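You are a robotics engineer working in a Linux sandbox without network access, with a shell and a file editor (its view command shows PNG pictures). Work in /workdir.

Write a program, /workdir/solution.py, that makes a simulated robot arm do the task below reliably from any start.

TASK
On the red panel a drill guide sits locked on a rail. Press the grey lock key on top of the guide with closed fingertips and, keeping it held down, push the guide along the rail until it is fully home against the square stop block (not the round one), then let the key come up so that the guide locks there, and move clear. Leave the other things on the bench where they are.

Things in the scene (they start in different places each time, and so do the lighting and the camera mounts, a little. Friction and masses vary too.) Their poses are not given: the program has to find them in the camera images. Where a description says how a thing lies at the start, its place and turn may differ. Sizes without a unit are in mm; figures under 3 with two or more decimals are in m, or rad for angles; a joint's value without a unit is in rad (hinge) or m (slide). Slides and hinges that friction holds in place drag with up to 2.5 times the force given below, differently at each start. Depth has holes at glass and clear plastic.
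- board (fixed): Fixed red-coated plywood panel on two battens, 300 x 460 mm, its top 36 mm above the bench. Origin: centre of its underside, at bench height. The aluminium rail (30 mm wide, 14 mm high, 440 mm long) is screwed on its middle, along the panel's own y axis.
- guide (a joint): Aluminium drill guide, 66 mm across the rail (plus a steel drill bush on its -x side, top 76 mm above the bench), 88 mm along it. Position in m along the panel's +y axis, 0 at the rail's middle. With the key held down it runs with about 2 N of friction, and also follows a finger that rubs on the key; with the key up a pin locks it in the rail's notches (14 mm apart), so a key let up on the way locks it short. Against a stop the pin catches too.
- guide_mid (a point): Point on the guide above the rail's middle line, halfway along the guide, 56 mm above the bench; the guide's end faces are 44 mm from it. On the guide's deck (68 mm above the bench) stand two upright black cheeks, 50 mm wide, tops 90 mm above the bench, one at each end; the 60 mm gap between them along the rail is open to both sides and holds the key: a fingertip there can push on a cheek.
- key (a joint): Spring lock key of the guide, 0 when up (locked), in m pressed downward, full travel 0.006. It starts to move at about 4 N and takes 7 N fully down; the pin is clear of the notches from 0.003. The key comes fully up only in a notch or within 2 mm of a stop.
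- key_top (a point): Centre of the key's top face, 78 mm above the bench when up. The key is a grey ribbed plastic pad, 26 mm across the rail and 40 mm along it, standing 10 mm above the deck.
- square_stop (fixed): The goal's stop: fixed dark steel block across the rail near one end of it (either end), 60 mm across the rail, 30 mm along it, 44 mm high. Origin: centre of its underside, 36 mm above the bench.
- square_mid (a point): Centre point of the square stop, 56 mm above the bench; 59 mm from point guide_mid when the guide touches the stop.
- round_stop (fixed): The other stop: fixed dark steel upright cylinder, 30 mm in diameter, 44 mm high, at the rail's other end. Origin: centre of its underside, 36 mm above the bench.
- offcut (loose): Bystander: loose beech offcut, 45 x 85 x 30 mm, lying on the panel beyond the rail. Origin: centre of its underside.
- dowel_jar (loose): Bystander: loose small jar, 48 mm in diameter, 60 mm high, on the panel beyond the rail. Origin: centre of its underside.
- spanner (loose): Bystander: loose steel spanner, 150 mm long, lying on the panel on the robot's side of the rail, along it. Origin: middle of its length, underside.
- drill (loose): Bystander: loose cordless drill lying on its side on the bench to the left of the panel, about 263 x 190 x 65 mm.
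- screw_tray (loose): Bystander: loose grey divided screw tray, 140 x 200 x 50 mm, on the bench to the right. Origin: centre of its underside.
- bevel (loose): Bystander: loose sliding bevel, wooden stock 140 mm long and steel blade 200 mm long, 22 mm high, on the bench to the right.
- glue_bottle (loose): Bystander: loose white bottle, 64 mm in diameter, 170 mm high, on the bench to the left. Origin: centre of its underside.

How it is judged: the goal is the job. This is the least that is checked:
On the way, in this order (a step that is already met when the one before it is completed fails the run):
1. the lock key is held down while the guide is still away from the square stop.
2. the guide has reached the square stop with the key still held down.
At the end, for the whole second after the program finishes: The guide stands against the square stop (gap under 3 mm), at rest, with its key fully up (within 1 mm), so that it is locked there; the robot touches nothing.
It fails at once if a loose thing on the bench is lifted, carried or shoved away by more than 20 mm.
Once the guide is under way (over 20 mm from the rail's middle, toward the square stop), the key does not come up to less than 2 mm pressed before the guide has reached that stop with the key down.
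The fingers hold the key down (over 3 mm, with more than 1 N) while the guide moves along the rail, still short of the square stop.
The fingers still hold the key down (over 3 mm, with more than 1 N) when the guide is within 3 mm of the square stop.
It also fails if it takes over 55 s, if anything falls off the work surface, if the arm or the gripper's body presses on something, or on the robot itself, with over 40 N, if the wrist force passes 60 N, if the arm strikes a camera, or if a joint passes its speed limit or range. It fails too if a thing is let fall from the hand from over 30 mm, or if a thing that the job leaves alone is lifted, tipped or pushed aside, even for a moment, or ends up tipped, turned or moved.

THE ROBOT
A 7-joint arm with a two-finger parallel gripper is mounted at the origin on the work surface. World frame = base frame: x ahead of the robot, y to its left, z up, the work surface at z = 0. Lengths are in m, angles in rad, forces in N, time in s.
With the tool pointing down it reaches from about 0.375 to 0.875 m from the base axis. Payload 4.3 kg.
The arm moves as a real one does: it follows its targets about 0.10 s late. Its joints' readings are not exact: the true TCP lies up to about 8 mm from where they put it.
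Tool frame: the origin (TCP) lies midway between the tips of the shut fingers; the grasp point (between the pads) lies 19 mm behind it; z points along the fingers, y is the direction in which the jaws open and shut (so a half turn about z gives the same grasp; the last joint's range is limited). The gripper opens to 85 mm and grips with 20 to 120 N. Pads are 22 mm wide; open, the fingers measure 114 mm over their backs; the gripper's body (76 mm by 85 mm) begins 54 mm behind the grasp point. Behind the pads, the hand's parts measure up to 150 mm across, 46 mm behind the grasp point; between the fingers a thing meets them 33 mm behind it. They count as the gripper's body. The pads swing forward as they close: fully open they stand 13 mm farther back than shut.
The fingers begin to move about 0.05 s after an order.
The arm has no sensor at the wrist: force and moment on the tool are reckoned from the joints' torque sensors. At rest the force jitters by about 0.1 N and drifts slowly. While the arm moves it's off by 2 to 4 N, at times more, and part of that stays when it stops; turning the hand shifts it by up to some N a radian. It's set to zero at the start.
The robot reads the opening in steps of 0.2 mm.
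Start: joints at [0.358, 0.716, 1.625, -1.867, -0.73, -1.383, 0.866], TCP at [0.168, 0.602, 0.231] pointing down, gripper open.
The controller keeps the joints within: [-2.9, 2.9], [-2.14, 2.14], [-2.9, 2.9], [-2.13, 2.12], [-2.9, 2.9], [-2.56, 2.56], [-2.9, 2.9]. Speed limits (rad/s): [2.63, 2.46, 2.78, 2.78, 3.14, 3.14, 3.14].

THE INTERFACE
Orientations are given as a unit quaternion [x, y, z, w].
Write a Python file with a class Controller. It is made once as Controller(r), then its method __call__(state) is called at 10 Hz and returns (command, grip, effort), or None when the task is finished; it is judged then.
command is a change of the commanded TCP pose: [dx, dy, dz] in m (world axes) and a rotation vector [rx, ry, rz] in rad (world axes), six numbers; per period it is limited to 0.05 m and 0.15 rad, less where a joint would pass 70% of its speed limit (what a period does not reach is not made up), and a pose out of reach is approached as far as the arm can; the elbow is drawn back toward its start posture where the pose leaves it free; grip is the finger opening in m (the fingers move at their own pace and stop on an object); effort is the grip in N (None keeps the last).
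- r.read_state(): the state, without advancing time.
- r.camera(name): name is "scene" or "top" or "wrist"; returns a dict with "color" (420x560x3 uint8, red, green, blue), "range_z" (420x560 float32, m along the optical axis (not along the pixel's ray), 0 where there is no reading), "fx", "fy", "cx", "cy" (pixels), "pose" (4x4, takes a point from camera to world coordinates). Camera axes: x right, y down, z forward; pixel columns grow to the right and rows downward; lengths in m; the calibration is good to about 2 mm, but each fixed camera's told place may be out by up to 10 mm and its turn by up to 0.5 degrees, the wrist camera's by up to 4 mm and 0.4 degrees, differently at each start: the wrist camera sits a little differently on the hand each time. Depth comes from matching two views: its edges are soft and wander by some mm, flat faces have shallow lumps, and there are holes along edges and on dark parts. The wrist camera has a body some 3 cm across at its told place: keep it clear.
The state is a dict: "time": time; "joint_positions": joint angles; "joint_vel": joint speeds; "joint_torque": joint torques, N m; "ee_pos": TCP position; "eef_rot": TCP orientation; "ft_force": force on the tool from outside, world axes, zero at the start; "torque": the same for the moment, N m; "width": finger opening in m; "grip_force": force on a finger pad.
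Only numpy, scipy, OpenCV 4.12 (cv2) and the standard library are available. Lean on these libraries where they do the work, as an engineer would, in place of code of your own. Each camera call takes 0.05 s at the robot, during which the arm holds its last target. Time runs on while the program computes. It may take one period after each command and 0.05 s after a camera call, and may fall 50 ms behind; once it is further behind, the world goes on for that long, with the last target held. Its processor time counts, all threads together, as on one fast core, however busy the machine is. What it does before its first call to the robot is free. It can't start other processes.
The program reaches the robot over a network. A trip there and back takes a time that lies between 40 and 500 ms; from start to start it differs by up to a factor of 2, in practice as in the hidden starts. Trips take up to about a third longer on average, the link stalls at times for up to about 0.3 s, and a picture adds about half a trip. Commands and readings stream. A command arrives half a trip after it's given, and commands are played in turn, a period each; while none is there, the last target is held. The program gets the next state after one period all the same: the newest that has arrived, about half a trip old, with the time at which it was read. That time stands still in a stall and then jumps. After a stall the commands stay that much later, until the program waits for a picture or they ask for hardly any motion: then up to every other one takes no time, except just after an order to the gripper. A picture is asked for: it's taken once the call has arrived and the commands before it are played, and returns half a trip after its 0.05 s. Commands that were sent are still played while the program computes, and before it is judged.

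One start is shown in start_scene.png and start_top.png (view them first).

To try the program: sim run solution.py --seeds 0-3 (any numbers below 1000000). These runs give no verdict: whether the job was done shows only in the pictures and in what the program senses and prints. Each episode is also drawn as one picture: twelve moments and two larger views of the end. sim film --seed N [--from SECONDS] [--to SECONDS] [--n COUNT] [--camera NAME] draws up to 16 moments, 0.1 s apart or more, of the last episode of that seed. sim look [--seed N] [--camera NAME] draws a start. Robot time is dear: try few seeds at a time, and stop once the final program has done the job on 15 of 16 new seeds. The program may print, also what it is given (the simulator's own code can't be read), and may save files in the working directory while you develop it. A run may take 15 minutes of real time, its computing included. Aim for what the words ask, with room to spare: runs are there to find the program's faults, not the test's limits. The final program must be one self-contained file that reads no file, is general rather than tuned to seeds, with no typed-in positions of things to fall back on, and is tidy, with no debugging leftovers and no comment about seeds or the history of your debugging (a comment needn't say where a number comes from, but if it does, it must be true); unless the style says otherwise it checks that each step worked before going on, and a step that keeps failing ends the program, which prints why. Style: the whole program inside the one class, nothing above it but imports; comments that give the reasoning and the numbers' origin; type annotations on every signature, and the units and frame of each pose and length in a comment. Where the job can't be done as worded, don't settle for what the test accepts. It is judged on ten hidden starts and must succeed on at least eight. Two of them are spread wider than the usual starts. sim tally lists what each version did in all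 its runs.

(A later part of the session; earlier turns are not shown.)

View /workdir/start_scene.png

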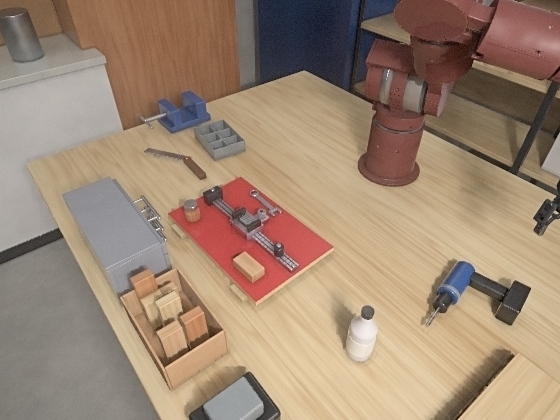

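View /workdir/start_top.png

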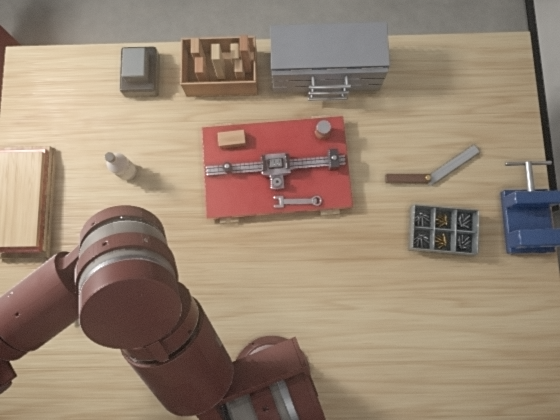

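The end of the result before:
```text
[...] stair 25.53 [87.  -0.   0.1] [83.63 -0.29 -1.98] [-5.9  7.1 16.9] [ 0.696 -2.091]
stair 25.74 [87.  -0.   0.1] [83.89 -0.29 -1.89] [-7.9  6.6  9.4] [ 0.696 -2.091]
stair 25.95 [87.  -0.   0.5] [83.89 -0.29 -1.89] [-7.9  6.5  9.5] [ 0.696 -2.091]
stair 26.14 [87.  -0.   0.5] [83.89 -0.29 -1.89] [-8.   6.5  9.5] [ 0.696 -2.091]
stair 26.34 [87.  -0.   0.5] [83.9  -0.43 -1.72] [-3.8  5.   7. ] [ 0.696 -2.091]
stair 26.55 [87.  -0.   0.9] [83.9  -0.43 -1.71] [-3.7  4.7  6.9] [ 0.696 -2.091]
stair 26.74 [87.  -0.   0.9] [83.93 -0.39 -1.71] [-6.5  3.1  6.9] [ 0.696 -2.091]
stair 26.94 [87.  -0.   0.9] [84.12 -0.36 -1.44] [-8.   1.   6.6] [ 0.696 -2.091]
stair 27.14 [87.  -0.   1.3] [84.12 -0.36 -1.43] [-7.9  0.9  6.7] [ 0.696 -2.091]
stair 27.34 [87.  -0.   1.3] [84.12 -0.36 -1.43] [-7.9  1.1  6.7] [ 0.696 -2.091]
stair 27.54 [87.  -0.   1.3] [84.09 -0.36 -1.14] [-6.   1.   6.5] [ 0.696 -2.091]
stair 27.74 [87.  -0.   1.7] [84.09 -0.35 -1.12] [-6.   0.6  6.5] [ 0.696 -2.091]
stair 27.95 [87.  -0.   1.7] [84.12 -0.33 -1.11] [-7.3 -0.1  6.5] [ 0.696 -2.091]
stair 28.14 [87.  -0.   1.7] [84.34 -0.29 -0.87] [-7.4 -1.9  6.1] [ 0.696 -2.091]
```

```bash
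cd /workdir; cat > solution.py <<'E'
from collections.abc import Generator, Iterator
from typing import Any

import cv2
import numpy as np
from scipy.spatial.transform import Rotation


class Controller:
    """Unlock the drill guide, slide it home against the square stop and let it lock.

    A fixed camera finds the panel and tells the stops apart. The wrist camera then
    measures the square stop and the key in the arm's own coordinates, which cancels most
    of the arm's position error. The press and the slide are steered by force, and a last
    wrist picture checks the result.

    Units are m, rad, N and s. Points and directions are in the world frame unless a
    comment says otherwise. A "rail frame" has the axes u (along the rail), v (across it)
    and h (height over the panel's top). Steps that take time are generators, which yield
    one command per period: [translation (m), rotation vector (rad)] in world axes.
    """

    PERIOD = 0.1  # s
    UP = np.array([0.0, 0.0, 1.0])  # world frame

    # Sizes from the task description (m).
    PANEL_SIZE = (0.300, 0.460)
    PANEL_Z = 0.036  # panel's top, world z
    STOP_H, KEY_H, CHEEK_H = 0.044, 0.042, 0.054  # tops, over the panel
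    STOP_WIDTH, STOP_LENGTH = 0.060, 0.030  # across and along the rail
    CHEEK_WIDTH, CHEEK_GAP = 0.050, 0.060  # across and along the rail
    HOME_DISTANCE = 0.059  # guide's middle to the stop's middle when they touch
    KEY_TRAVEL = 0.006
    PAD_WIDTH = 0.022  # along tool x

    # Heights of the TCP (m, world z).
    TRANSIT_Z = 0.30  # well over the tallest loose thing, the 170 mm bottle
    VIEW_Z = 0.20  # the wrist camera sees the guide and a stop together from here
    # The camera sits on the tool's +x side and the fingers hide what lies on the other,
    # so the TCP stands this far (m) toward tool -x of what is to be seen.
    VIEW_SETBACK = 0.045
    # The fingers land this far (m) from the leading cheek: most of the tip is on the key,
    # and if it slips there, the cheek soon takes over the push.
    CHEEK_CLEARANCE = 0.006

    # The key takes 7 N fully down and the force reading is off by up to 4 N in motion,
    # so a reading over 11 N means that the key has bottomed.
    BOTTOMED_FORCE = 11.0
    HOLD_FORCE = 13.0  # N, aimed for during the slide
    # Measured on the bottomed key (N/m of commanded motion). With this stiffness and
    # about 0.4 s from command to reading, hard contacts must be met at a creep.
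    STIFFNESS = 30e3
    # Share of an error corrected per period; stable for delays of up to about 0.9 s.
    GAIN = 0.15
    RETRY_DEADLINE = 28.0  # s; a second attempt begun later could not end within 55 s

    def __init__(self, r: Any) -> None:
        self.robot = r
        self.state: dict[str, Any] = {}
        self.fresh = False  # whether the state is newer than the one before it
        self.along = np.zeros(3)  # unit vector along the rail; tool x is kept on it
        self.steps = self._run()

    def __call__(self, state: dict[str, Any]) -> tuple[np.ndarray, float, float] | None:
        self.fresh = state["time"] > self.state.get("time", -1.0)
        self.state = state
        command = next(self.steps, None)
        # Shut with the full 120 N throughout, so that the fingers act as one stiff tip.
        return None if command is None else (command, 0.0, 120.0)

    # ---------------------------------------------------------------- the job

    def _run(self) -> Iterator[np.ndarray]:
        """Do the job; if a step fails, say why and lift the hand clear."""
        try:
            yield from self._job()
        except RuntimeError as failure:
            print(f"Giving up: {failure}")
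            rise = max(0.0, self.VIEW_Z - self.state["ee_pos"][2])  # m
            yield from self._glide(rise * self.UP, 2.0)
            yield from self._settle()

    def _job(self) -> Iterator[np.ndarray]:
        guide, ends = self._survey()
        yield from self._swing(self._view_pose(guide, ends[0], self.TRANSIT_Z))

        for rough_stop in ends:
            yield from self._move(self._view_pose(guide, rough_stop, self.VIEW_Z))
            stop = self._find_square_stop(self._look("wrist"), rough_stop, guide)
            if stop is not None:
                break
        else:
            raise RuntimeError("the wrist camera sees no square stop at either end")
        # The fixed camera's error is much the same at the guide as at the stop.
        guide = guide + stop - rough_stop
        check_pose = self._view_pose(guide, stop, self.VIEW_Z)
        start = guide

        for _ in range(2):
            guide, tip_offset = yield from self._locate_key(guide)
            heading = (stop - guide) * [1.0, 1.0, 0.0]
            travel = np.linalg.norm(heading) - self.HOME_DISTANCE  # m
            heading /= np.linalg.norm(heading)
            lead = (self.CHEEK_GAP - self.PAD_WIDTH) / 2 - self.CHEEK_CLEARANCE  # m
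            free_force = yield from self._press(guide + lead * heading - tip_offset)
            yield from self._slide(heading, travel, free_force)
            yield from self._release(heading)

            yield from self._move(check_pose)
            guide, gap, key_depth = self._inspect(stop, start, heading)
            report = f"gap {gap * 1e3:.1f} mm, key {key_depth * 1e3:.1f} mm down"
            # A pin that has not caught leaves the key about 3 mm down: test at half that.
            if gap < 0.003 and key_depth < 0.0015:
                print(f"The guide is home and locked ({report}).")
                return
            if self.state["time"] > self.RETRY_DEADLINE:
                break
        raise RuntimeError(f"the guide is not locked at the stop ({report})")

    def _locate_key(
        self, guess: np.ndarray
    ) -> Generator[np.ndarray, None, tuple[np.ndarray, np.ndarray]]:
        """Return the key's top centre and the fingertip offset (both m, world frame)."""
        # A second try looks from 20 mm higher, which moves the holes in the depth.
        for height in (self.VIEW_Z, self.VIEW_Z + 0.02):
            view = guess - self.VIEW_SETBACK * self.along
            yield from self._move(np.array([view[0], view[1], height]))
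            cloud = self._look("wrist")
            found = self._find_guide(cloud, guess)
            if found is not None:
                return found[0], self._fingertip_offset(cloud[0])
        raise RuntimeError("the wrist camera does not see the guide's cheeks and key")

    def _press(self, spot: np.ndarray) -> Generator[np.ndarray, None, np.ndarray]:
        """Bottom the key at spot (m, world); return the no-contact force (N, world)."""
        yield from self._move(spot + 0.035 * self.UP)  # the cheeks stand 12 mm over the key
        # The wrist camera's height may be out by 4 + 2 mm, so feel the way from 10 mm up.
        yield from self._move(spot + 0.010 * self.UP, speed=0.03)
        free_force = self.state["ft_force"].copy()
        commanded_z = free_z = self.state["ee_pos"][2]  # m, world z
        touched = False
        while (load := self.state["ft_force"][2] - free_force[2]) < self.BOTTOMED_FORCE:
            touched = touched or load > 2.5  # the key's spring sets in at 4 N
            if not touched:
                free_z = self.state["ee_pos"][2]
            if commanded_z < spot[2] - self.KEY_TRAVEL - 0.009:
                raise RuntimeError("the fingers do not find the bottom of the key's travel")
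            # The spring is soft, the bottom is hard: creep over the last 1.5 mm.
            creep = commanded_z < free_z - self.KEY_TRAVEL + 0.0015
            drop = (0.001 if creep else 0.004) * self.PERIOD * self.fresh
            commanded_z -= drop
            yield self._shift(-drop * self.UP)
        stroke = free_z - self.state["ee_pos"][2]  # m
        if stroke < self.KEY_TRAVEL / 2:
            raise RuntimeError("the fingers met something hard instead of the key")
        return free_force

    def _slide(
        self, heading: np.ndarray, travel: float, free_force: np.ndarray
    ) -> Iterator[np.ndarray]:
        """Push the guide travel (m) along heading (unit, world) until the stop is felt."""
        axes = np.array([heading, np.cross(self.UP, heading), self.UP])
        origin = self.state["ee_pos"].copy()  # TCP on the bottomed key
        bottom = 0.0  # m over origin: where the key was last felt to bottom
        advanced = 0.0  # m commanded along the rail
        drags = []  # N, push needed while the guide runs freely
        # Joints that reverse after the descent stick for a moment, which lets the tip sink
        # by 1 to 2 mm. Easing off beforehand takes up that slack, and the press's overshoot.
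        yield self._shift(0.001 * self.UP)
        yield from self._hold(4)

        deadline = self.state["time"] + 12.0 + travel / 0.015  # s
        while self.state["time"] < deadline:
            u, v, h = axes @ (self.state["ee_pos"] - origin)  # m, from origin
            push, side, load = axes @ (self.state["ft_force"] - free_force) * [-1, 1, 1]  # N
            if u < travel - 0.008:
                drags.append(push)
            # The guide drags with 5 N at most; 9 N more than it has needed is the stop.
            blocked = push > np.median(drags[-20:] or [5.0]) + 9.0
            if blocked and u > travel - 0.004:
                return
            if u > travel + self.CHEEK_CLEARANCE + 0.008:
                raise RuntimeError("no stop is felt where the camera saw it")

            # Height: rest lightly on the key's bottom. The soft spring hardly shows a rise
            # in the force, so a tip over 0.7 mm above the bottom is brought down by position.
            if load > self.HOLD_FORCE + 3.0:
                bottom = h
            lift = (load - self.HOLD_FORCE) / self.STIFFNESS - max(0.0, h - bottom - 0.0007)
            # Across: yield to the rail, but stay within about 2 mm of the line seen.
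            veer = side / self.STIFFNESS - (v - np.clip(v, -0.002, 0.002))
            # Along: slow while the joints reverse, then 20 mm/s, then a creep to the stop.
            speed = min(0.020, max(0.004, 2.0 * (advanced - 0.003)),
                        max(0.0025, 2.0 * (travel - advanced)))  # m/s
            # Height errors grow with travel: wait for the height loop when it falls behind.
            if blocked or load > 2.0 * self.HOLD_FORCE or h - bottom > 0.0018:
                speed = 0.0
            step = np.array([speed * self.PERIOD, self.GAIN * veer, self.GAIN * lift])
            step *= self.fresh  # never steer twice on the same reading
            advanced += step[0]
            yield self._shift(step @ axes)
        raise RuntimeError("the guide jams short of the stop")

    def _release(self, heading: np.ndarray) -> Iterator[np.ndarray]:
        """Let the key up while still leaning on the guide, then leave the gap."""
        yield from self._hold(4)
        yield from self._glide((self.KEY_TRAVEL + 0.006) * self.UP, 1.0)  # 6 mm for slack
        yield from self._glide(0.003 * self.UP - 0.006 * heading, 0.4)  # off the cheek
        yield from self._glide(0.040 * self.UP, 0.8)
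        yield from self._settle()

    def _inspect(
        self, stop: np.ndarray, start: np.ndarray, heading: np.ndarray
    ) -> tuple[np.ndarray, float, float]:
        """Return the key's top centre (m, world), the gap to the stop and key depth (m)."""
        for _ in range(2):
            cloud = self._look("wrist")
            seen_stop = self._find_square_stop(cloud, stop, start)
            found = self._find_guide(cloud, stop - self.HOME_DISTANCE * heading)
            if seen_stop is not None and found is not None:
                key, key_depth = found
                return key, (seen_stop - key) @ heading - self.HOME_DISTANCE, key_depth
        raise RuntimeError("the wrist camera does not see the guide at the stop")

    # ---------------------------------------------------------------- seeing

    def _look(self, camera: str) -> tuple[np.ndarray, np.ndarray]:
        """Return a camera's points (N x 3, m, world) and which are on the red panel."""
        shot = self.robot.camera(camera)
        row, col = np.nonzero(shot["range_z"] > 0)
        rays = np.column_stack([(col - shot["cx"]) / shot["fx"],
                                (row - shot["cy"]) / shot["fy"], np.ones(len(row))])
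        points = (rays * shot["range_z"][row, col, None]) @ shot["pose"][:3, :3].T
        points += shot["pose"][:3, 3]
        # Ratios do not depend on brightness; the second one rules out brown wood.
        red, green, blue = shot["color"][row, col].astype(np.float32).T
        coated = (red > 1.45 * green) & (green < 1.25 * blue + 5)
        return points, coated & (np.abs(points[:, 2] - self.PANEL_Z) < 0.03)

    @staticmethod
    def _largest_cluster(xy: np.ndarray, cell: float, bridge: int) -> np.ndarray:
        """Mask of the largest group of points (m), joined over gaps of bridge cells (m)."""
        index = ((xy - xy.min(axis=0)) / cell).astype(int)
        grid = np.zeros(index.max(axis=0) + 1, np.uint8)
        grid[index[:, 0], index[:, 1]] = 1
        _, labels = cv2.connectedComponents(cv2.dilate(grid, np.ones((bridge, bridge))))
        label = labels[index[:, 0], index[:, 1]]
        return label == np.bincount(label).argmax()

    @staticmethod
    def _span(values: np.ndarray) -> tuple[float, float]:
        """Middle and extent of a face's coordinates (m), ignoring stray points."""
        low, high = np.percentile(values, [1, 99])
        return (low + high) / 2, high - low

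    def _rail_frame(
        self, cloud: tuple[np.ndarray, np.ndarray], origin: np.ndarray
    ) -> tuple[np.ndarray, np.ndarray]:
        """Return points as rows u, v, h (m) about origin, and origin put on the panel.

        Heights are taken from a plane fitted to the panel, which removes the camera's tilt.
        """
        points, on_panel = cloud
        if on_panel.sum() < 500:
            raise RuntimeError("the red panel is not in view")
        axes = np.array([self.along, np.cross(self.UP, self.along), self.UP])
        u, v, z = axes @ (points - origin).T
        flat = np.flatnonzero(on_panel & (np.abs(z - np.median(z[on_panel])) < 0.008))[::5]
        design = np.column_stack([u[flat], v[flat], np.ones(len(flat))])
        slope_u, slope_v, level = np.linalg.lstsq(design, z[flat], rcond=None)[0]
        height = z - slope_u * u - slope_v * v - level
        return np.array([u, v, height]), origin + level * self.UP

    def _to_world(self, origin: np.ndarray, u: float, v: float, h: float) -> np.ndarray:
        """World point (m) of rail-frame coordinates (m) about origin."""
        return origin + u * self.along + v * np.cross(self.UP, self.along) + h * self.UP

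    def _survey(self) -> tuple[np.ndarray, list[np.ndarray]]:
        """Set the rail's direction; return the guide and both stops roughly (m, world).

        The stop that looks larger, which should be the square one, comes first.
        """
        for camera in ("top", "scene", "top"):
            points, on_panel = self._look(camera)
            if on_panel.sum() < 1000:
                continue
            # Bridge 45 mm, as the 30 mm rail all but cuts the red face in two.
            on_panel[on_panel] = self._largest_cluster(points[on_panel, :2], 0.005, 9)
            middle, size, angle = cv2.minAreaRect(points[on_panel, :2].astype(np.float32))
            if not np.allclose(sorted(size), self.PANEL_SIZE, atol=0.04):
                continue
            # Of the rail's two senses, the one toward +y needs the smaller turn of the hand.
            yaw = np.radians(angle + (90 if size[0] < size[1] else 0)) % np.pi
            self.along = np.array([np.cos(yaw), np.sin(yaw), 0.0])
            (u, v, h), centre = self._rail_frame((points, on_panel),
                                                 np.array([*middle, self.PANEL_Z]))
            # What stands on the 14 mm rail: the guide midway and a stop toward each end.
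            tall = u[(np.abs(v) < 0.04) & (h > 0.027) & (h < 0.07) & (np.abs(u) < 0.23)]
            guide = tall[np.abs(tall) < 0.11]
            ends = [end for end in (tall[tall > 0.12], tall[tall < -0.12]) if len(end) > 15]
            if len(guide) > 100 and ends:
                ends.sort(key=len, reverse=True)
                return (centre + np.median(guide) * self.along,
                        [centre + np.median(end) * self.along for end in ends])
        raise RuntimeError("neither fixed camera sees the panel with its guide and stops")

    def _find_square_stop(
        self, cloud: tuple[np.ndarray, np.ndarray], guess: np.ndarray, inboard: np.ndarray
    ) -> np.ndarray | None:
        """Middle of the square stop's underside (m, world), or None if it is not at guess.

        inboard (m, world) is any point on the guide's side of the stop. The stop is
        measured at its outer edge, which the guide never hides or touches.
        """
        (u, v, h), origin = self._rail_frame(cloud, guess)
        top = (np.abs(h - self.STOP_H) < 0.007) & (np.abs(u) < 0.055) & (np.abs(v) < 0.07)
        if top.sum() < 300:
            return None
        top[top] = self._largest_cluster(np.column_stack([u[top], v[top]]), 0.002, 3)
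        outward = np.sign((guess - inboard) @ self.along)
        edge = np.percentile(outward * u[top], 99)
        middle, width = self._span(v[top & (outward * u > edge - 0.02)])
        if abs(width - self.STOP_WIDTH) > 0.012:  # the round stop is only half as wide
            return None
        return self._to_world(origin, outward * (edge - self.STOP_LENGTH / 2), middle, 0.0)

    def _find_guide(
        self, cloud: tuple[np.ndarray, np.ndarray], guess: np.ndarray
    ) -> tuple[np.ndarray, float] | None:
        """Key's top centre (m, world) and how far the key is down (m), or None."""
        (u, v, h), origin = self._rail_frame(cloud, guess)
        # The cheeks are the highest parts on the rail, and the key lies midway between.
        tops = (np.abs(h - self.CHEEK_H) < 0.004) & (np.abs(v) < 0.04) & (np.abs(u) < 0.065)
        cheeks = []  # u, v, h of each cheek's top centre
        for cheek in (tops & (u > 0), tops & (u < 0)):
            if cheek.sum() < 150:
                return None
            cheek[cheek] = self._largest_cluster(np.column_stack([u[cheek], v[cheek]]), 0.002, 3)
            middle, width = self._span(v[cheek])
            if abs(width - self.CHEEK_WIDTH) > 0.010:
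                return None
            cheeks.append([self._span(u[cheek])[0], middle, np.median(h[cheek])])
        key_u, key_v, _ = np.mean(cheeks, axis=0)
        pad = (np.abs(u - key_u) < 0.014) & (np.abs(v - key_v) < 0.008)  # clear of its edges
        if pad.sum() < 100 or cheeks[0][0] - cheeks[1][0] < self.CHEEK_GAP:
            return None
        key_h = np.median(h[pad])
        return self._to_world(origin, key_u, key_v, key_h), self.KEY_H - key_h

    def _fingertip_offset(self, points: np.ndarray) -> np.ndarray:
        """Level offset (m, world) from the TCP to where the wrist camera sees the tips.

        This is the error in the camera's told place, and it shifts the key's image alike.
        """
        state = self.robot.read_state()
        hand = Rotation.from_quat(state["eef_rot"]).as_matrix()
        x, y, z = hand.T @ (points - state["ee_pos"]).T  # m, tool frame
        fingers = (np.abs(z + 0.019) < 0.008) & (np.abs(y) < 0.025) & (np.abs(x - 0.01) < 0.012)
        if fingers.sum() < 100:
            return np.zeros(3)  # 4 mm uncorrected still lands on the key, inside the cheeks
        middle = self._span(y[fingers])[0]
        side_face = np.median(x[fingers & (np.abs(y - middle) < 0.005)])
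        return hand @ np.clip([side_face - self.PAD_WIDTH / 2, middle, 0.0], -0.005, 0.005)

    # ---------------------------------------------------------------- moving

    def _view_pose(self, guide: np.ndarray, stop: np.ndarray, height: float) -> np.ndarray:
        """TCP position (m, world) at a height (m) that shows a stop with the guide home."""
        outward = np.sign((stop - guide) @ self.along)
        # The middle of guide and stop together lies 44 mm inboard of the stop's middle.
        view = stop - (0.044 * outward + self.VIEW_SETBACK) * self.along
        return np.array([view[0], view[1], height])

    def _turn_to_rail(self) -> np.ndarray:
        """Rotation vector (rad, world) that points the tool down, its x along the rail.

        The pads' flat sides then face the cheeks and the jaws' bulk stays across the rail.
        """
        wanted = np.column_stack([self.along, np.cross(self.along, self.UP), -self.UP])
        now = Rotation.from_quat(self.state["eef_rot"])
        return (Rotation.from_matrix(wanted) * now.inv()).as_rotvec()

    @staticmethod
    def _shift(translation: np.ndarray) -> np.ndarray:
        """Command for a pure translation (m, world)."""
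        return np.r_[translation, 0.0, 0.0, 0.0]

    def _ease(self, duration: float) -> np.ndarray:
        """Progress from 0 to 1, a value per period of duration (s), with gentle ends."""
        periods = max(4, round(duration / self.PERIOD))
        return 0.5 - 0.5 * np.cos(np.linspace(0.0, np.pi, periods + 1))

    def _hold(self, periods: int) -> Iterator[np.ndarray]:
        for _ in range(periods):
            yield np.zeros(6)

    def _glide(self, translation: np.ndarray, duration: float) -> Iterator[np.ndarray]:
        """Shift the commanded TCP by translation (m, world) in duration (s)."""
        for share in np.diff(self._ease(duration)):
            yield self._shift(share * translation)

    def _settle(self) -> Iterator[np.ndarray]:
        """Wait until the commands sent have been played and the TCP is still."""
        yield from self._hold(4)
        for _ in range(20):
            before = self.state["ee_pos"]
            yield np.zeros(6)
            if self.fresh and np.linalg.norm(self.state["ee_pos"] - before) < 0.0002:
                return

    def _swing(self, goal: np.ndarray) -> Iterator[np.ndarray]:
        """Carry the TCP to goal (m, world) on an arc, which keeps it away from the base."""
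        start, end = (np.array([np.hypot(x, y), np.arctan2(y, x), z])
                      for x, y, z in (self.state["ee_pos"], goal))
        progress = self._ease(abs(end[1] - start[1]) / 0.45)  # at a mean 0.45 rad/s
        radius, bearing, _ = (start + np.outer(progress, end - start)).T
        height = np.interp(progress, [0.0, 0.2], [start[2], end[2]])  # climb first
        path = np.column_stack([radius * np.cos(bearing), radius * np.sin(bearing), height])
        turns = np.outer(np.diff(progress), self._turn_to_rail())
        yield from np.hstack([np.diff(path, axis=0), turns])
        yield from self._settle()

    def _move(self, goal: np.ndarray, speed: float = 0.12) -> Iterator[np.ndarray]:
        """Take the TCP straight to goal (m, world) at a mean speed (m/s), and check it."""
        for _ in range(3):
            change = np.r_[goal - self.state["ee_pos"], self._turn_to_rail()]
            for share in np.diff(self._ease(np.linalg.norm(change[:3]) / speed)):
                yield share * change
            yield from self._settle()
            # Joint friction alone leaves up to about 2.5 mm.
            if np.linalg.norm(goal - self.state["ee_pos"]) < 0.003:
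                return
        raise RuntimeError(f"the arm does not reach {np.round(goal, 3)}")
E
cat > dbg_tail.py <<'E'

Base=Controller
class Controller(Base):
    def __init__(s,r):
        Base.__init__(s,r); s.tag='go'; s.rows=[]; s.f=None; s.cmd=np.zeros(3); s.marks=[]
    def __call__(s,st):
        c=Base.__call__(s,st)
        if c is not None: s.cmd=s.cmd+c[0][:3]
        if s.f is not None:
            print(s.tag,'%.2f'%st['time'],*['%.2f'%x for x in np.r_[s.M@(s.cmd-s.c0)*1e3,s.M@(st['ee_pos']-s.p0)*1e3,s.M@st['ft_force'],st['joint_positions'][2:4]]],file=s.f,flush=True)
        if s.tag=='slide': s.rows.append(np.r_[s.M@(st['ee_pos']-s.pb)*1e3,s.M@(st['ft_force']-s.ff)])
        return c
    def _survey(s):
        g,e=Base._survey(s); s.dr=s.along*np.sign((e[0]-g)@s.along)
        print('guide',g.round(3),'yaw',np.degrees(np.arctan2(s.along[1],s.along[0])).round(),'ends',[round((x-g)@s.along,3) for x in e],'t',s.robot.read_state()['time']); return g,e
    def _fingertip_offset(s,p):
        o=Base._fingertip_offset(s,p); print('tip',(o*1e3).round(1)); return o
    def _press(s,spot):
        s.M=np.array([s.dr,np.cross(s.UP,s.dr),s.UP]); s.p0=spot; s.c0=s.cmd+spot-s.state['ee_pos']; s.tag='press'
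        name='data/log_%d.txt'%int(spot[0]*1e5); s.f=open(name,'w'); t=s.state['time']
        r=yield from Base._press(s,spot); print(name,'press %.1f-%.1f'%(t,s.state['time']),(s.M@(s.state['ee_pos']-spot)*1e3).round(1)); return r
    def _slide(s,h,T,f):
        s.tag='slide'; s.pb=s.state['ee_pos'].copy(); s.ff=f; s.M=np.array([h,np.cross(s.UP,h),s.UP])
        yield from Base._slide(s,h,T,f); A=np.array(s.rows); s.tag='rel'
        print('slide end %.1f travel %.1f over %.1f'%(s.state['time'],T*1e3,A[-1,0]-T*1e3),'v',A[:,1].min().round(1),A[:,1].max().round(1),'h',A[:,2].min().round(1),A[:,2].max().round(1),'Fz',np.percentile(A[:,5],[0,50,100]).round(),'Fv',abs(A[:,4]).max().round(),'q34',s.state['joint_positions'][2:4].round(2),'rot',s._turn_to_rail().round(3))
E
cat > go.sh <<'E'
cat solution.py dbg_tail.py > dbg.py; sim run dbg.py --seeds $1
E
rm data/log_*; sh go.sh 4-6
```

```text
seed 4: ran (36.48 s)
  peaks (forces smoothed over 0.04 s; joint_speed as a share of its limit): {'wrist_N': 32.83, 'joint_speed': 0.78}
  printed:
    guide [ 0.582 -0.032  0.029] yaw 51.0 ends [np.float64(-0.157), np.float64(0.168)] t 0.175
    tip [ 1.4  0.2 -0. ]
    data/log_57613.txt press 10.1-17.9 [ 0.2  0.2 -1.9]
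    slide end 30.1 travel 96.7 over 6.7 v -0.4 0.3 h -0.3 0.0 Fz [10. 12. 31.] Fv 15.0 q34 [ 0.66 -2.12] rot [-0.002  0.001 -0.003]
    The guide is home and locked (gap -0.6 mm, key -0.1 mm down).
seed 5: ran (35.02 s)
  peaks (forces smoothed over 0.04 s; joint_speed as a share of its limit): {'wrist_N': 19.32, 'joint_speed': 0.78}
  printed:
    guide [0.517 0.002 0.031] yaw 89.0 ends [np.float64(0.169), np.float64(-0.195)] t 0.1167
    tip [ 2.3  2.9 -0. ]
    data/log_51548.txt press 9.3-17.9 [ 0.4 -0.5 -4.3]
    slide end 28.4 travel 109.4 over 1.5 v -0.1 0.2 h -0.1 0.4 Fz [ 6. 13. 17.] Fv 5.0 q34 [ 0.59 -2.08] rot [-0.     0.004  0.004]
    The guide is home and locked (gap -1.4 mm, key -193.2 mm down).
seed 6: ran (37.59 s)
  peaks (forces smoothed over 0.04 s; joint_speed as a share of its limit): {'wrist_N': 34.48, 'joint_speed': 0.32}
  printed:
    guide [0.645 0.052 0.041] yaw 109.0 ends [np.float64(0.182), np.float64(-0.164)] t 0.175
    tip [ 2.1  1.5 -0. ]
    data/log_63452.txt press 8.0-18.3 [-1.3 -0.3 -8.7]
    slide end 31.6 travel 120.7 over 1.2 v -0.1 0.2 h -0.3 0.0 Fz [11. 14. 33.] Fv 7.0 q34 [ 1.42 -2.01] rot [0.005 0.001 0.004]
    The guide is home and locked (gap -1.4 mm, key -188.9 mm down).
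seed 4 drawn, picture: /workdir/pics/film_13_4.png
seed 5 drawn, picture: /workdir/pics/film_13_5.png
seed 6 drawn, picture: /workdir/pics/film_13_6.png
3 run
```

View /workdir/pics/film_13_6.png

```bash
cd /workdir; awk 'NR%3==0' data/log_63452.txt; echo; grep -v press data/log_57613.txt | awk 'NR%3==0'
```

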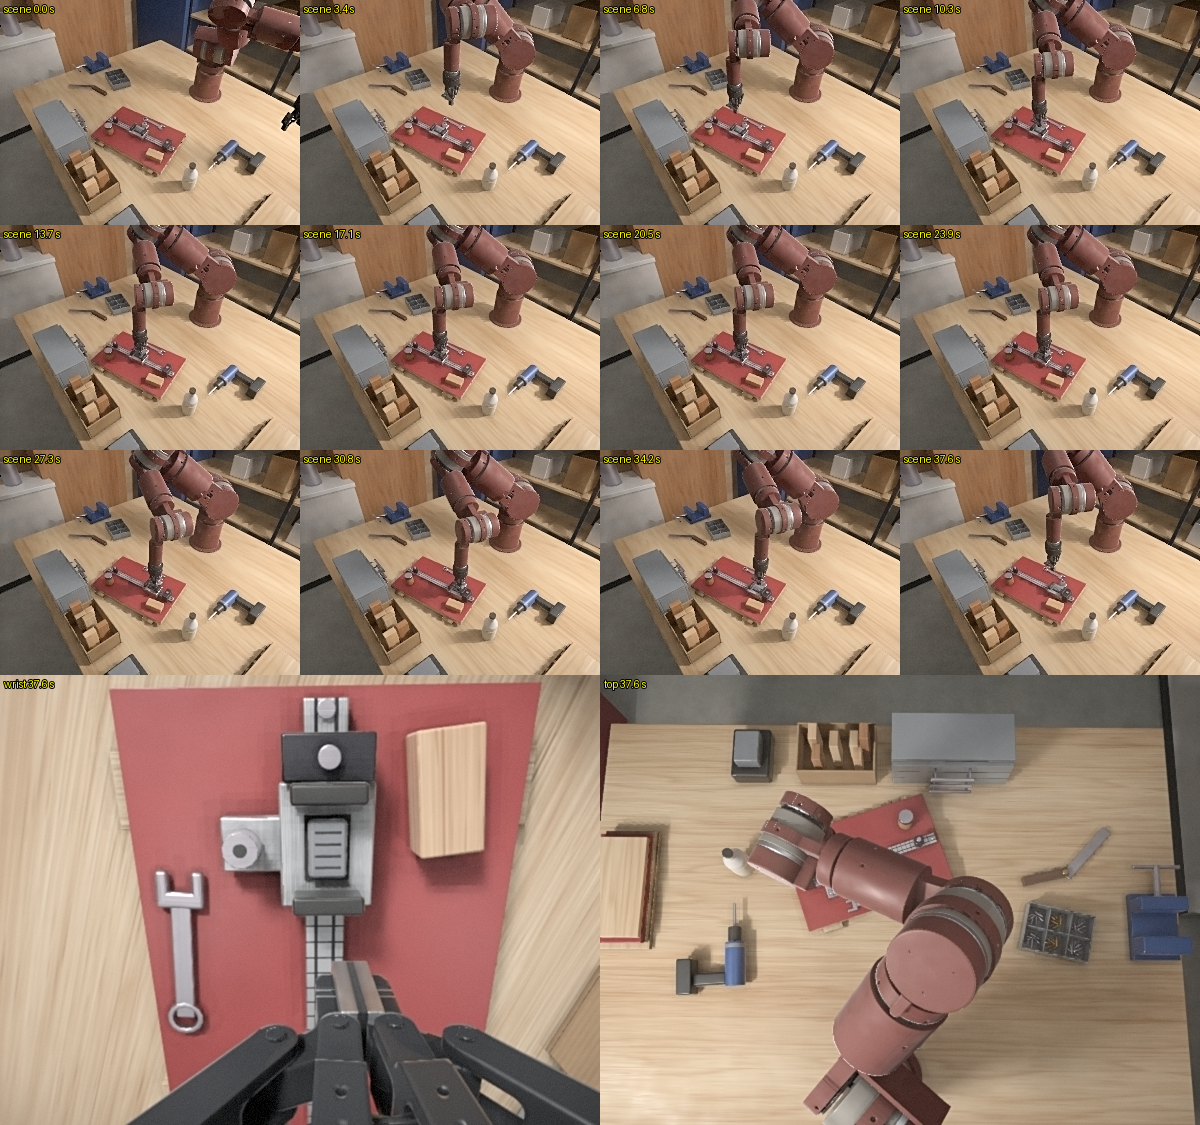

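```text
press 8.48 -44.82 -0.30 98.03 -59.67 -0.20 119.03 0.96 2.52 1.19 1.58 -1.81
press 8.78 -14.94 -0.10 56.01 -50.37 -3.57 108.53 0.94 2.37 2.86 1.56 -1.83
press 9.11 -0.00 0.00 35.00 -15.90 0.77 57.96 -0.07 1.84 -0.88 1.51 -1.91
press 9.40 -0.00 0.00 35.00 1.03 0.53 34.54 -2.29 2.59 -0.35 1.48 -1.94
press 9.70 -0.05 -0.01 34.08 1.43 0.14 34.22 -2.83 2.63 0.30 1.48 -1.94
press 10.01 -0.72 -0.07 22.89 1.10 -0.24 34.74 -1.33 2.68 -0.17 1.48 -1.94
press 10.29 -1.38 -0.13 11.70 -4.12 -1.14 28.10 0.06 2.78 1.48 1.46 -1.94
press 10.62 -1.43 -0.14 10.78 -1.07 0.29 11.70 1.13 3.19 2.15 1.45 -1.95
press 10.92 -1.43 -0.14 10.78 -1.01 -0.09 10.44 1.44 4.36 2.59 1.44 -1.95
press 11.20 -1.43 -0.14 9.58 -0.95 -0.16 10.45 1.30 4.33 2.46 1.44 -1.95
press 11.50 -1.43 -0.14 8.38 -1.68 -0.35 10.07 1.59 4.01 2.50 1.44 -1.95
press 11.80 -1.43 -0.14 7.18 -1.58 -0.30 9.37 1.14 3.66 2.31 1.44 -1.95
press 12.08 -1.43 -0.14 5.98 -1.47 -0.34 7.82 1.45 4.14 2.32 1.44 -1.95
press 12.41 -1.43 -0.14 4.78 -1.21 0.06 6.12 0.67 4.50 2.66 1.44 -1.95
press 12.71 -1.43 -0.14 3.58 -1.28 -0.16 5.38 0.16 4.16 2.53 1.43 -1.95
press 13.01 -1.43 -0.14 2.38 -1.35 -0.35 4.17 0.65 3.81 2.03 1.43 -1.95
press 13.30 -1.43 -0.14 1.18 -1.22 0.04 2.85 0.05 3.21 1.51 1.43 -1.96
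press 13.61 -1.43 -0.14 -0.02 -1.31 -0.22 1.73 -0.31 3.30 1.44 1.43 -1.96
press 13.92 -1.43 -0.14 -1.22 -1.25 -0.06 0.43 -0.93 3.31 1.21 1.43 -1.96
press 14.22 -1.43 -0.14 -2.42 -1.26 -0.09 -0.76 -0.28 3.15 1.12 1.43 -1.96
press 14.51 -1.43 -0.14 -3.62 -1.36 -0.32 -1.82 0.09 3.07 1.21 1.42 -1.96
press 14.59 -1.43 -0.14 -4.02 -1.36 -0.34 -2.14 0.18 3.18 1.40 1.42 -1.96
press 15.11 -1.43 -0.14 -5.22 -1.30 -0.18 -3.95 -0.01 3.36 6.32 1.42 -1.96
press 15.41 -1.43 -0.14 -6.42 -1.29 -0.17 -4.87 -0.30 1.92 7.07 1.42 -1.96
press 15.69 -1.43 -0.14 -6.72 -1.30 -0.18 -6.01 -0.02 2.42 7.73 1.42 -1.96
press 16.01 -1.43 -0.14 -7.02 -1.30 -0.21 -6.61 0.53 2.74 7.40 1.42 -1.96
press 16.32 -1.43 -0.14 -7.32 -1.31 -0.22 -6.88 0.91 3.60 7.80 1.42 -1.96
press 16.61 -1.43 -0.14 -7.62 -1.30 -0.17 -7.23 -0.19 1.47 7.65 1.42 -1.96
press 16.89 -1.43 -0.14 -7.92 -1.29 -0.18 -7.49 -0.50 1.55 7.64 1.42 -1.96
press 17.21 -1.43 -0.14 -8.22 -1.30 -0.19 -7.79 -0.07 2.09 7.82 1.42 -1.96
press 17.51 -1.43 -0.14 -8.52 -1.30 -0.20 -8.10 0.37 2.41 7.88 1.42 -1.96
press 17.81 -1.43 -0.14 -8.82 -1.31 -0.21 -8.38 0.69 3.16 7.64 1.42 -1.96
press 18.12 -1.43 -0.14 -9.12 -1.31 -0.25 -8.63 1.01 4.80 11.58 1.42 -1.96
slide 18.42 -1.44 -0.12 -8.22 -1.31 -0.24 -8.73 0.76 5.05 19.50 1.42 -1.96
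slide 18.70 -1.44 -0.12 -8.22 -1.30 -0.25 -8.75 0.67 5.64 21.23 1.42 -1.96
slide 19.01 -0.24 -0.10 -8.14 -1.30 -0.24 -8.75 0.72 5.66 21.24 1.42 -1.96
slide 19.31 0.96 -0.08 -8.05 -1.20 -0.26 -8.76 -2.69 5.91 21.45 1.42 -1.96
slide 19.61 1.76 -0.07 -7.89 -0.17 -0.22 -8.86 -3.70 4.16 29.29 1.42 -1.96
slide 19.92 1.76 -0.08 -7.62 0.69 -0.21 -8.95 -3.63 3.99 35.75 1.42 -1.96
slide 20.15 1.76 -0.08 -7.31 0.70 -0.21 -8.95 -3.47 4.00 35.78 1.42 -1.96
slide 20.51 1.76 -0.09 -7.11 0.70 -0.21 -8.95 -3.52 4.07 35.78 1.42 -1.96
slide 20.80 1.76 -0.09 -6.81 0.70 -0.21 -8.95 -3.58 4.00 35.79 1.42 -1.96
slide 21.09 1.76 -0.10 -6.50 0.70 -0.21 -8.95 -3.57 4.00 35.80 1.42 -1.96
slide 21.39 1.76 -0.11 -6.20 0.70 -0.21 -8.95 -3.57 3.99 35.79 1.42 -1.96
slide 21.71 2.56 -0.10 -6.01 0.65 -0.24 -8.83 0.13 4.97 26.81 1.42 -1.96
slide 22.02 3.76 -0.09 -5.89 0.61 -0.25 -8.75 2.53 5.48 20.88 1.42 -1.96
slide 22.32 5.37 -0.13 -5.85 1.14 -0.12 -8.68 -3.15 0.10 15.34 1.42 -1.96
slide 22.60 8.13 -0.21 -5.86 2.22 -0.09 -8.68 -3.21 -0.76 14.42 1.42 -1.96
slide 22.92 12.92 -0.31 -5.87 4.37 -0.05 -8.70 -3.13 -2.76 15.22 1.42 -1.96
slide 23.21 18.92 -0.37 -5.86 8.39 -0.13 -8.71 -4.14 0.78 16.39 1.42 -1.97
slide 23.51 24.92 -0.40 -5.84 14.43 -0.14 -8.70 -4.35 2.39 15.76 1.42 -1.97
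slide 23.80 30.92 -0.43 -5.83 20.24 -0.16 -8.70 -3.64 2.43 16.25 1.42 -1.97
slide 24.11 36.92 -0.47 -5.84 26.39 -0.17 -8.70 -4.86 1.75 15.09 1.42 -1.98
slide 24.40 42.92 -0.51 -5.84 32.21 -0.19 -8.71 -5.82 1.83 15.70 1.42 -1.98
slide 24.71 48.92 -0.54 -5.84 38.36 -0.21 -8.72 -5.37 3.17 16.06 1.42 -1.98
slide 24.98 54.92 -0.55 -5.82 43.69 -0.22 -8.72 -5.10 3.06 16.82 1.42 -1.99
slide 25.32 60.92 -0.57 -5.79 50.52 -0.24 -8.72 -3.10 3.51 18.21 1.42 -1.99
slide 25.61 66.92 -0.60 -5.76 56.35 -0.24 -8.71 -2.94 2.00 16.09 1.42 -1.99
slide 25.91 72.92 -0.63 -5.76 62.35 -0.25 -8.71 -3.76 2.43 15.34 1.42 -2.00
slide 26.21 78.92 -0.65 -5.77 68.34 -0.27 -8.71 -3.41 3.35 14.58 1.42 -2.00
slide 26.49 84.92 -0.66 -5.77 74.00 -0.29 -8.71 -3.96 4.04 15.46 1.42 -2.00
slide 26.80 90.92 -0.67 -5.76 80.16 -0.30 -8.72 -3.80 3.50 16.29 1.42 -2.00
slide 27.11 96.92 -0.67 -5.75 86.32 -0.31 -8.72 -4.29 4.93 16.06 1.42 -2.00
slide 27.41 102.92 -0.67 -5.73 92.32 -0.32 -8.72 -4.17 4.23 17.03 1.42 -2.01
slide 27.70 108.92 -0.68 -5.72 98.16 -0.33 -8.72 -3.47 4.38 15.67 1.42 -2.01
slide 28.01 113.91 -0.67 -5.72 104.32 -0.35 -8.71 -3.45 4.77 14.95 1.42 -2.01
slide 28.30 116.51 -0.67 -5.72 109.83 -0.35 -8.71 -3.02 4.36 15.59 1.42 -2.01
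slide 28.59 117.85 -0.67 -5.73 112.94 -0.37 -8.71 -3.64 4.14 14.66 1.42 -2.01
slide 28.91 118.63 -0.67 -5.75 114.61 -0.36 -8.72 -4.25 4.93 14.54 1.42 -2.01
slide 29.18 119.38 -0.66 -5.77 115.38 -0.37 -8.72 -4.74 5.33 14.77 1.42 -2.01
slide 29.50 120.13 -0.64 -5.77 116.16 -0.38 -8.73 -4.53 5.45 15.17 1.42 -2.01
slide 29.81 120.88 -0.63 -5.78 116.93 -0.38 -8.73 -4.75 5.04 15.51 1.42 -2.01
slide 30.11 121.63 -0.62 -5.77 117.67 -0.38 -8.73 -3.96 5.11 15.97 1.42 -2.01
slide 30.41 122.38 -0.61 -5.77 118.41 -0.38 -8.73 -4.48 5.30 15.91 1.42 -2.01
slide 30.71 123.13 -0.60 -5.76 119.14 -0.38 -8.73 -4.12 5.03 15.83 1.42 -2.01
slide 31.00 123.88 -0.59 -5.75 119.86 -0.38 -8.73 -3.85 5.00 16.23 1.42 -2.01
slide 31.31 124.63 -0.58 -5.74 120.52 -0.37 -8.73 -5.57 5.27 16.32 1.42 -2.01
rel 31.59 125.13 -0.57 -5.75 120.66 -0.37 -8.68 -13.26 5.65 12.75 1.42 -2.01
rel 31.88 125.13 -0.57 -5.75 121.33 -0.42 -8.68 -11.60 4.71 11.14 1.42 -2.01
rel 32.22 125.13 -0.57 -3.28 121.48 -0.43 -8.67 -11.67 4.86 10.97 1.42 -2.01
rel 32.48 125.13 -0.57 2.10 121.78 -0.27 -8.37 -5.36 1.74 6.34 1.42 -2.01
rel 32.81 125.13 -0.57 5.96 125.81 -0.16 -3.62 -2.84 2.06 3.33 1.43 -2.01
rel 33.09 122.13 -0.57 7.75 127.36 0.87 2.20 -5.50 1.70 -7.79 1.44 -2.01
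rel 33.41 119.13 -0.57 10.77 127.25 1.27 3.74 1.22 2.44 -1.59 1.44 -2.01
rel 33.72 119.13 -0.57 29.25 119.59 -0.39 9.19 2.36 3.88 1.28 1.45 -2.01
rel 34.01 119.13 -0.57 47.73 119.91 0.14 20.85 1.38 2.36 0.57 1.47 -2.00
rel 34.32 119.13 -0.57 49.25 118.99 -1.23 44.96 0.73 0.53 -1.38 1.50 -1.98
rel 34.60 119.13 -0.57 49.25 118.97 -0.94 49.89 1.52 0.55 -0.70 1.51 -1.98
rel 34.90 103.32 -0.73 76.13 118.97 -0.94 49.89 1.59 0.64 -0.80 1.51 -1.98
rel 35.17 80.49 -0.95 114.97 115.24 1.87 55.03 3.10 2.01 -1.86 1.52 -1.97
rel 35.51 78.48 -0.97 118.40 84.99 -2.25 107.86 2.29 2.42 -0.39 1.59 -1.92
rel 35.81 78.48 -0.97 118.40 76.75 -1.84 120.06 0.58 2.36 -0.88 1.60 -1.90

slide 18.05 -0.53 -0.09 -1.64 0.25 0.18 -1.94 -0.96 -3.15 17.63 0.95 -2.05
slide 18.36 -0.13 -0.10 -1.61 0.24 0.18 -1.96 -0.83 -3.25 18.71 0.95 -2.05
slide 18.66 1.07 -0.14 -1.55 0.25 0.18 -1.96 -0.79 -3.27 18.69 0.95 -2.05
slide 18.96 2.27 -0.12 -1.44 0.24 -0.03 -2.07 -0.17 5.20 26.88 0.95 -2.05
slide 19.24 2.27 0.03 -1.20 0.06 -0.17 -2.13 1.83 11.12 30.21 0.95 -2.05
slide 19.56 3.47 0.23 -1.06 0.08 -0.20 -2.04 -0.86 12.24 23.84 0.95 -2.05
slide 19.87 4.67 0.42 -0.97 0.14 -0.19 -1.94 -3.96 11.38 16.29 0.95 -2.05
slide 20.16 6.27 0.57 -0.97 0.83 -0.12 -1.91 -6.82 8.51 13.91 0.95 -2.06
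slide 20.45 9.04 0.69 -0.98 1.92 -0.05 -1.92 -7.97 6.02 14.01 0.95 -2.06
slide 20.75 13.82 0.74 -0.95 4.30 0.01 -1.96 -7.49 3.21 17.03 0.94 -2.06
slide 21.07 19.82 0.77 -0.91 8.55 0.04 -1.96 -6.71 0.19 17.09 0.94 -2.07
slide 21.36 25.82 0.78 -0.88 14.48 0.04 -1.95 -6.68 -0.37 15.91 0.94 -2.07
slide 21.65 31.82 0.78 -0.86 20.34 0.03 -1.95 -8.05 -0.85 16.27 0.93 -2.08
slide 21.97 37.82 0.78 -0.83 26.71 0.03 -1.95 -7.88 -0.17 16.26 0.92 -2.09
slide 22.26 43.82 0.80 -0.82 32.59 0.03 -1.95 -9.28 0.08 15.54 0.91 -2.09
slide 22.57 49.82 0.80 -0.81 38.87 0.05 -1.96 -8.48 -1.11 15.40 0.89 -2.10
slide 22.86 55.82 0.75 -0.77 45.58 0.16 -2.02 -7.87 -5.77 18.66 0.88 -2.10
slide 23.15 59.82 0.59 -0.62 53.23 0.37 -2.13 -7.57 -15.19 27.63 0.86 -2.11
slide 23.47 63.82 0.37 -0.43 59.97 0.34 -2.08 -6.56 -14.48 24.02 0.84 -2.11
slide 23.73 69.82 0.22 -0.35 60.81 0.28 -2.03 -6.82 -11.43 20.31 0.83 -2.11
slide 24.06 75.82 0.09 -0.33 68.29 0.18 -1.95 -6.66 -8.37 13.50 0.80 -2.11
slide 24.36 81.82 -0.02 -0.36 74.25 0.14 -1.93 -7.00 -7.55 11.58 0.78 -2.11
slide 24.67 87.82 -0.10 -0.40 80.45 0.11 -1.94 -8.16 -6.21 11.77 0.76 -2.12
slide 24.96 91.90 -0.18 -0.45 86.32 0.09 -1.95 -7.21 -6.10 11.54 0.73 -2.12
slide 25.26 93.99 -0.25 -0.49 91.39 0.07 -1.96 -7.49 -5.61 11.92 0.71 -2.12
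slide 25.56 95.06 -0.32 -0.52 93.81 0.06 -1.98 -7.09 -4.64 12.79 0.70 -2.12
slide 25.84 95.81 -0.37 -0.53 95.04 0.05 -1.99 -7.76 -4.04 13.75 0.70 -2.12
slide 26.16 96.56 -0.42 -0.54 95.82 0.04 -1.99 -8.45 -3.88 14.36 0.69 -2.12
slide 26.46 97.31 -0.47 -0.55 96.57 0.03 -1.99 -8.29 -3.76 13.41 0.69 -2.12
slide 26.75 98.06 -0.51 -0.57 97.29 0.02 -1.99 -8.06 -3.88 13.55 0.69 -2.12
slide 27.04 98.81 -0.56 -0.59 97.55 0.03 -1.99 -11.26 -4.47 13.02 0.69 -2.12
slide 27.36 99.56 -0.62 -0.62 97.61 0.03 -1.98 -15.58 -4.25 12.87 0.68 -2.12
slide 27.65 100.31 -0.65 -0.65 98.25 0.10 -1.98 -15.32 -2.55 12.17 0.68 -2.12
slide 27.95 101.06 -0.67 -0.69 99.00 0.16 -1.99 -14.97 -1.70 12.11 0.68 -2.12
slide 28.25 101.81 -0.68 -0.73 99.65 0.19 -2.00 -14.98 -1.30 11.90 0.67 -2.12
slide 28.57 102.56 -0.68 -0.76 100.35 0.24 -2.01 -14.83 -1.00 12.84 0.67 -2.12
slide 28.86 103.31 -0.69 -0.79 101.00 0.27 -2.02 -15.00 -1.04 13.03 0.67 -2.12
slide 29.16 104.06 -0.70 -0.81 101.73 0.32 -2.03 -15.91 -1.35 12.96 0.67 -2.12
slide 29.46 104.81 -0.71 -0.84 102.46 0.36 -2.03 -15.72 -1.54 12.47 0.66 -2.12
slide 29.77 105.56 -0.72 -0.88 103.18 0.38 -2.05 -14.98 -1.65 11.95 0.66 -2.12
rel 30.06 106.06 -0.73 -0.90 103.82 0.42 -2.06 -17.01 -1.77 12.18 0.66 -2.12
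rel 30.36 106.06 -0.73 -0.90 103.86 0.43 -2.06 -20.21 -2.50 12.53 0.66 -2.12
rel 30.63 106.06 -0.73 1.57 103.85 0.43 -2.06 -19.91 -2.19 11.89 0.65 -2.12
rel 30.97 106.06 -0.73 6.95 103.80 0.32 -1.32 -10.08 1.04 1.27 0.65 -2.12
rel 31.26 106.06 -0.73 10.80 103.86 -0.58 3.07 -11.46 5.37 -6.82 0.66 -2.12
rel 31.53 103.06 -0.73 12.60 103.93 -1.99 6.99 -13.74 2.20 -13.58 0.67 -2.12
rel 31.84 100.06 -0.73 15.62 103.95 -2.60 8.33 -13.72 8.65 -11.23 0.67 -2.12
rel 32.16 100.06 -0.73 34.10 103.83 -3.61 10.48 -2.03 -0.07 -3.99 0.67 -2.11
rel 32.46 100.06 -0.73 52.58 99.23 -2.20 27.09 -2.23 -1.65 -3.01 0.70 -2.10
rel 32.73 100.06 -0.73 54.10 100.87 0.23 49.22 -2.64 -0.55 -0.05 0.72 -2.08
rel 33.06 100.06 -0.73 54.10 100.85 0.10 55.15 -1.30 -1.25 -0.56 0.73 -2.08
rel 33.36 116.34 -0.40 81.63 100.85 0.09 55.15 -1.31 -1.28 -0.48 0.73 -2.08
rel 33.65 139.86 0.07 121.41 109.14 -4.11 64.46 -2.10 -0.57 -2.58 0.74 -2.08
rel 33.84 141.94 0.12 124.92 125.80 -1.43 96.24 -3.33 -0.07 -0.46 0.77 -2.06
rel 34.26 141.94 0.12 124.92 143.54 1.53 126.57 -3.12 -0.12 -0.48 0.78 -2.04
rel 34.56 141.94 0.12 124.92 142.96 0.75 124.95 -2.42 -0.21 -0.24 0.78 -2.04
rel 34.84 141.94 0.12 124.92 142.21 0.46 124.95 -2.02 -0.14 -0.34 0.78 -2.04
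```

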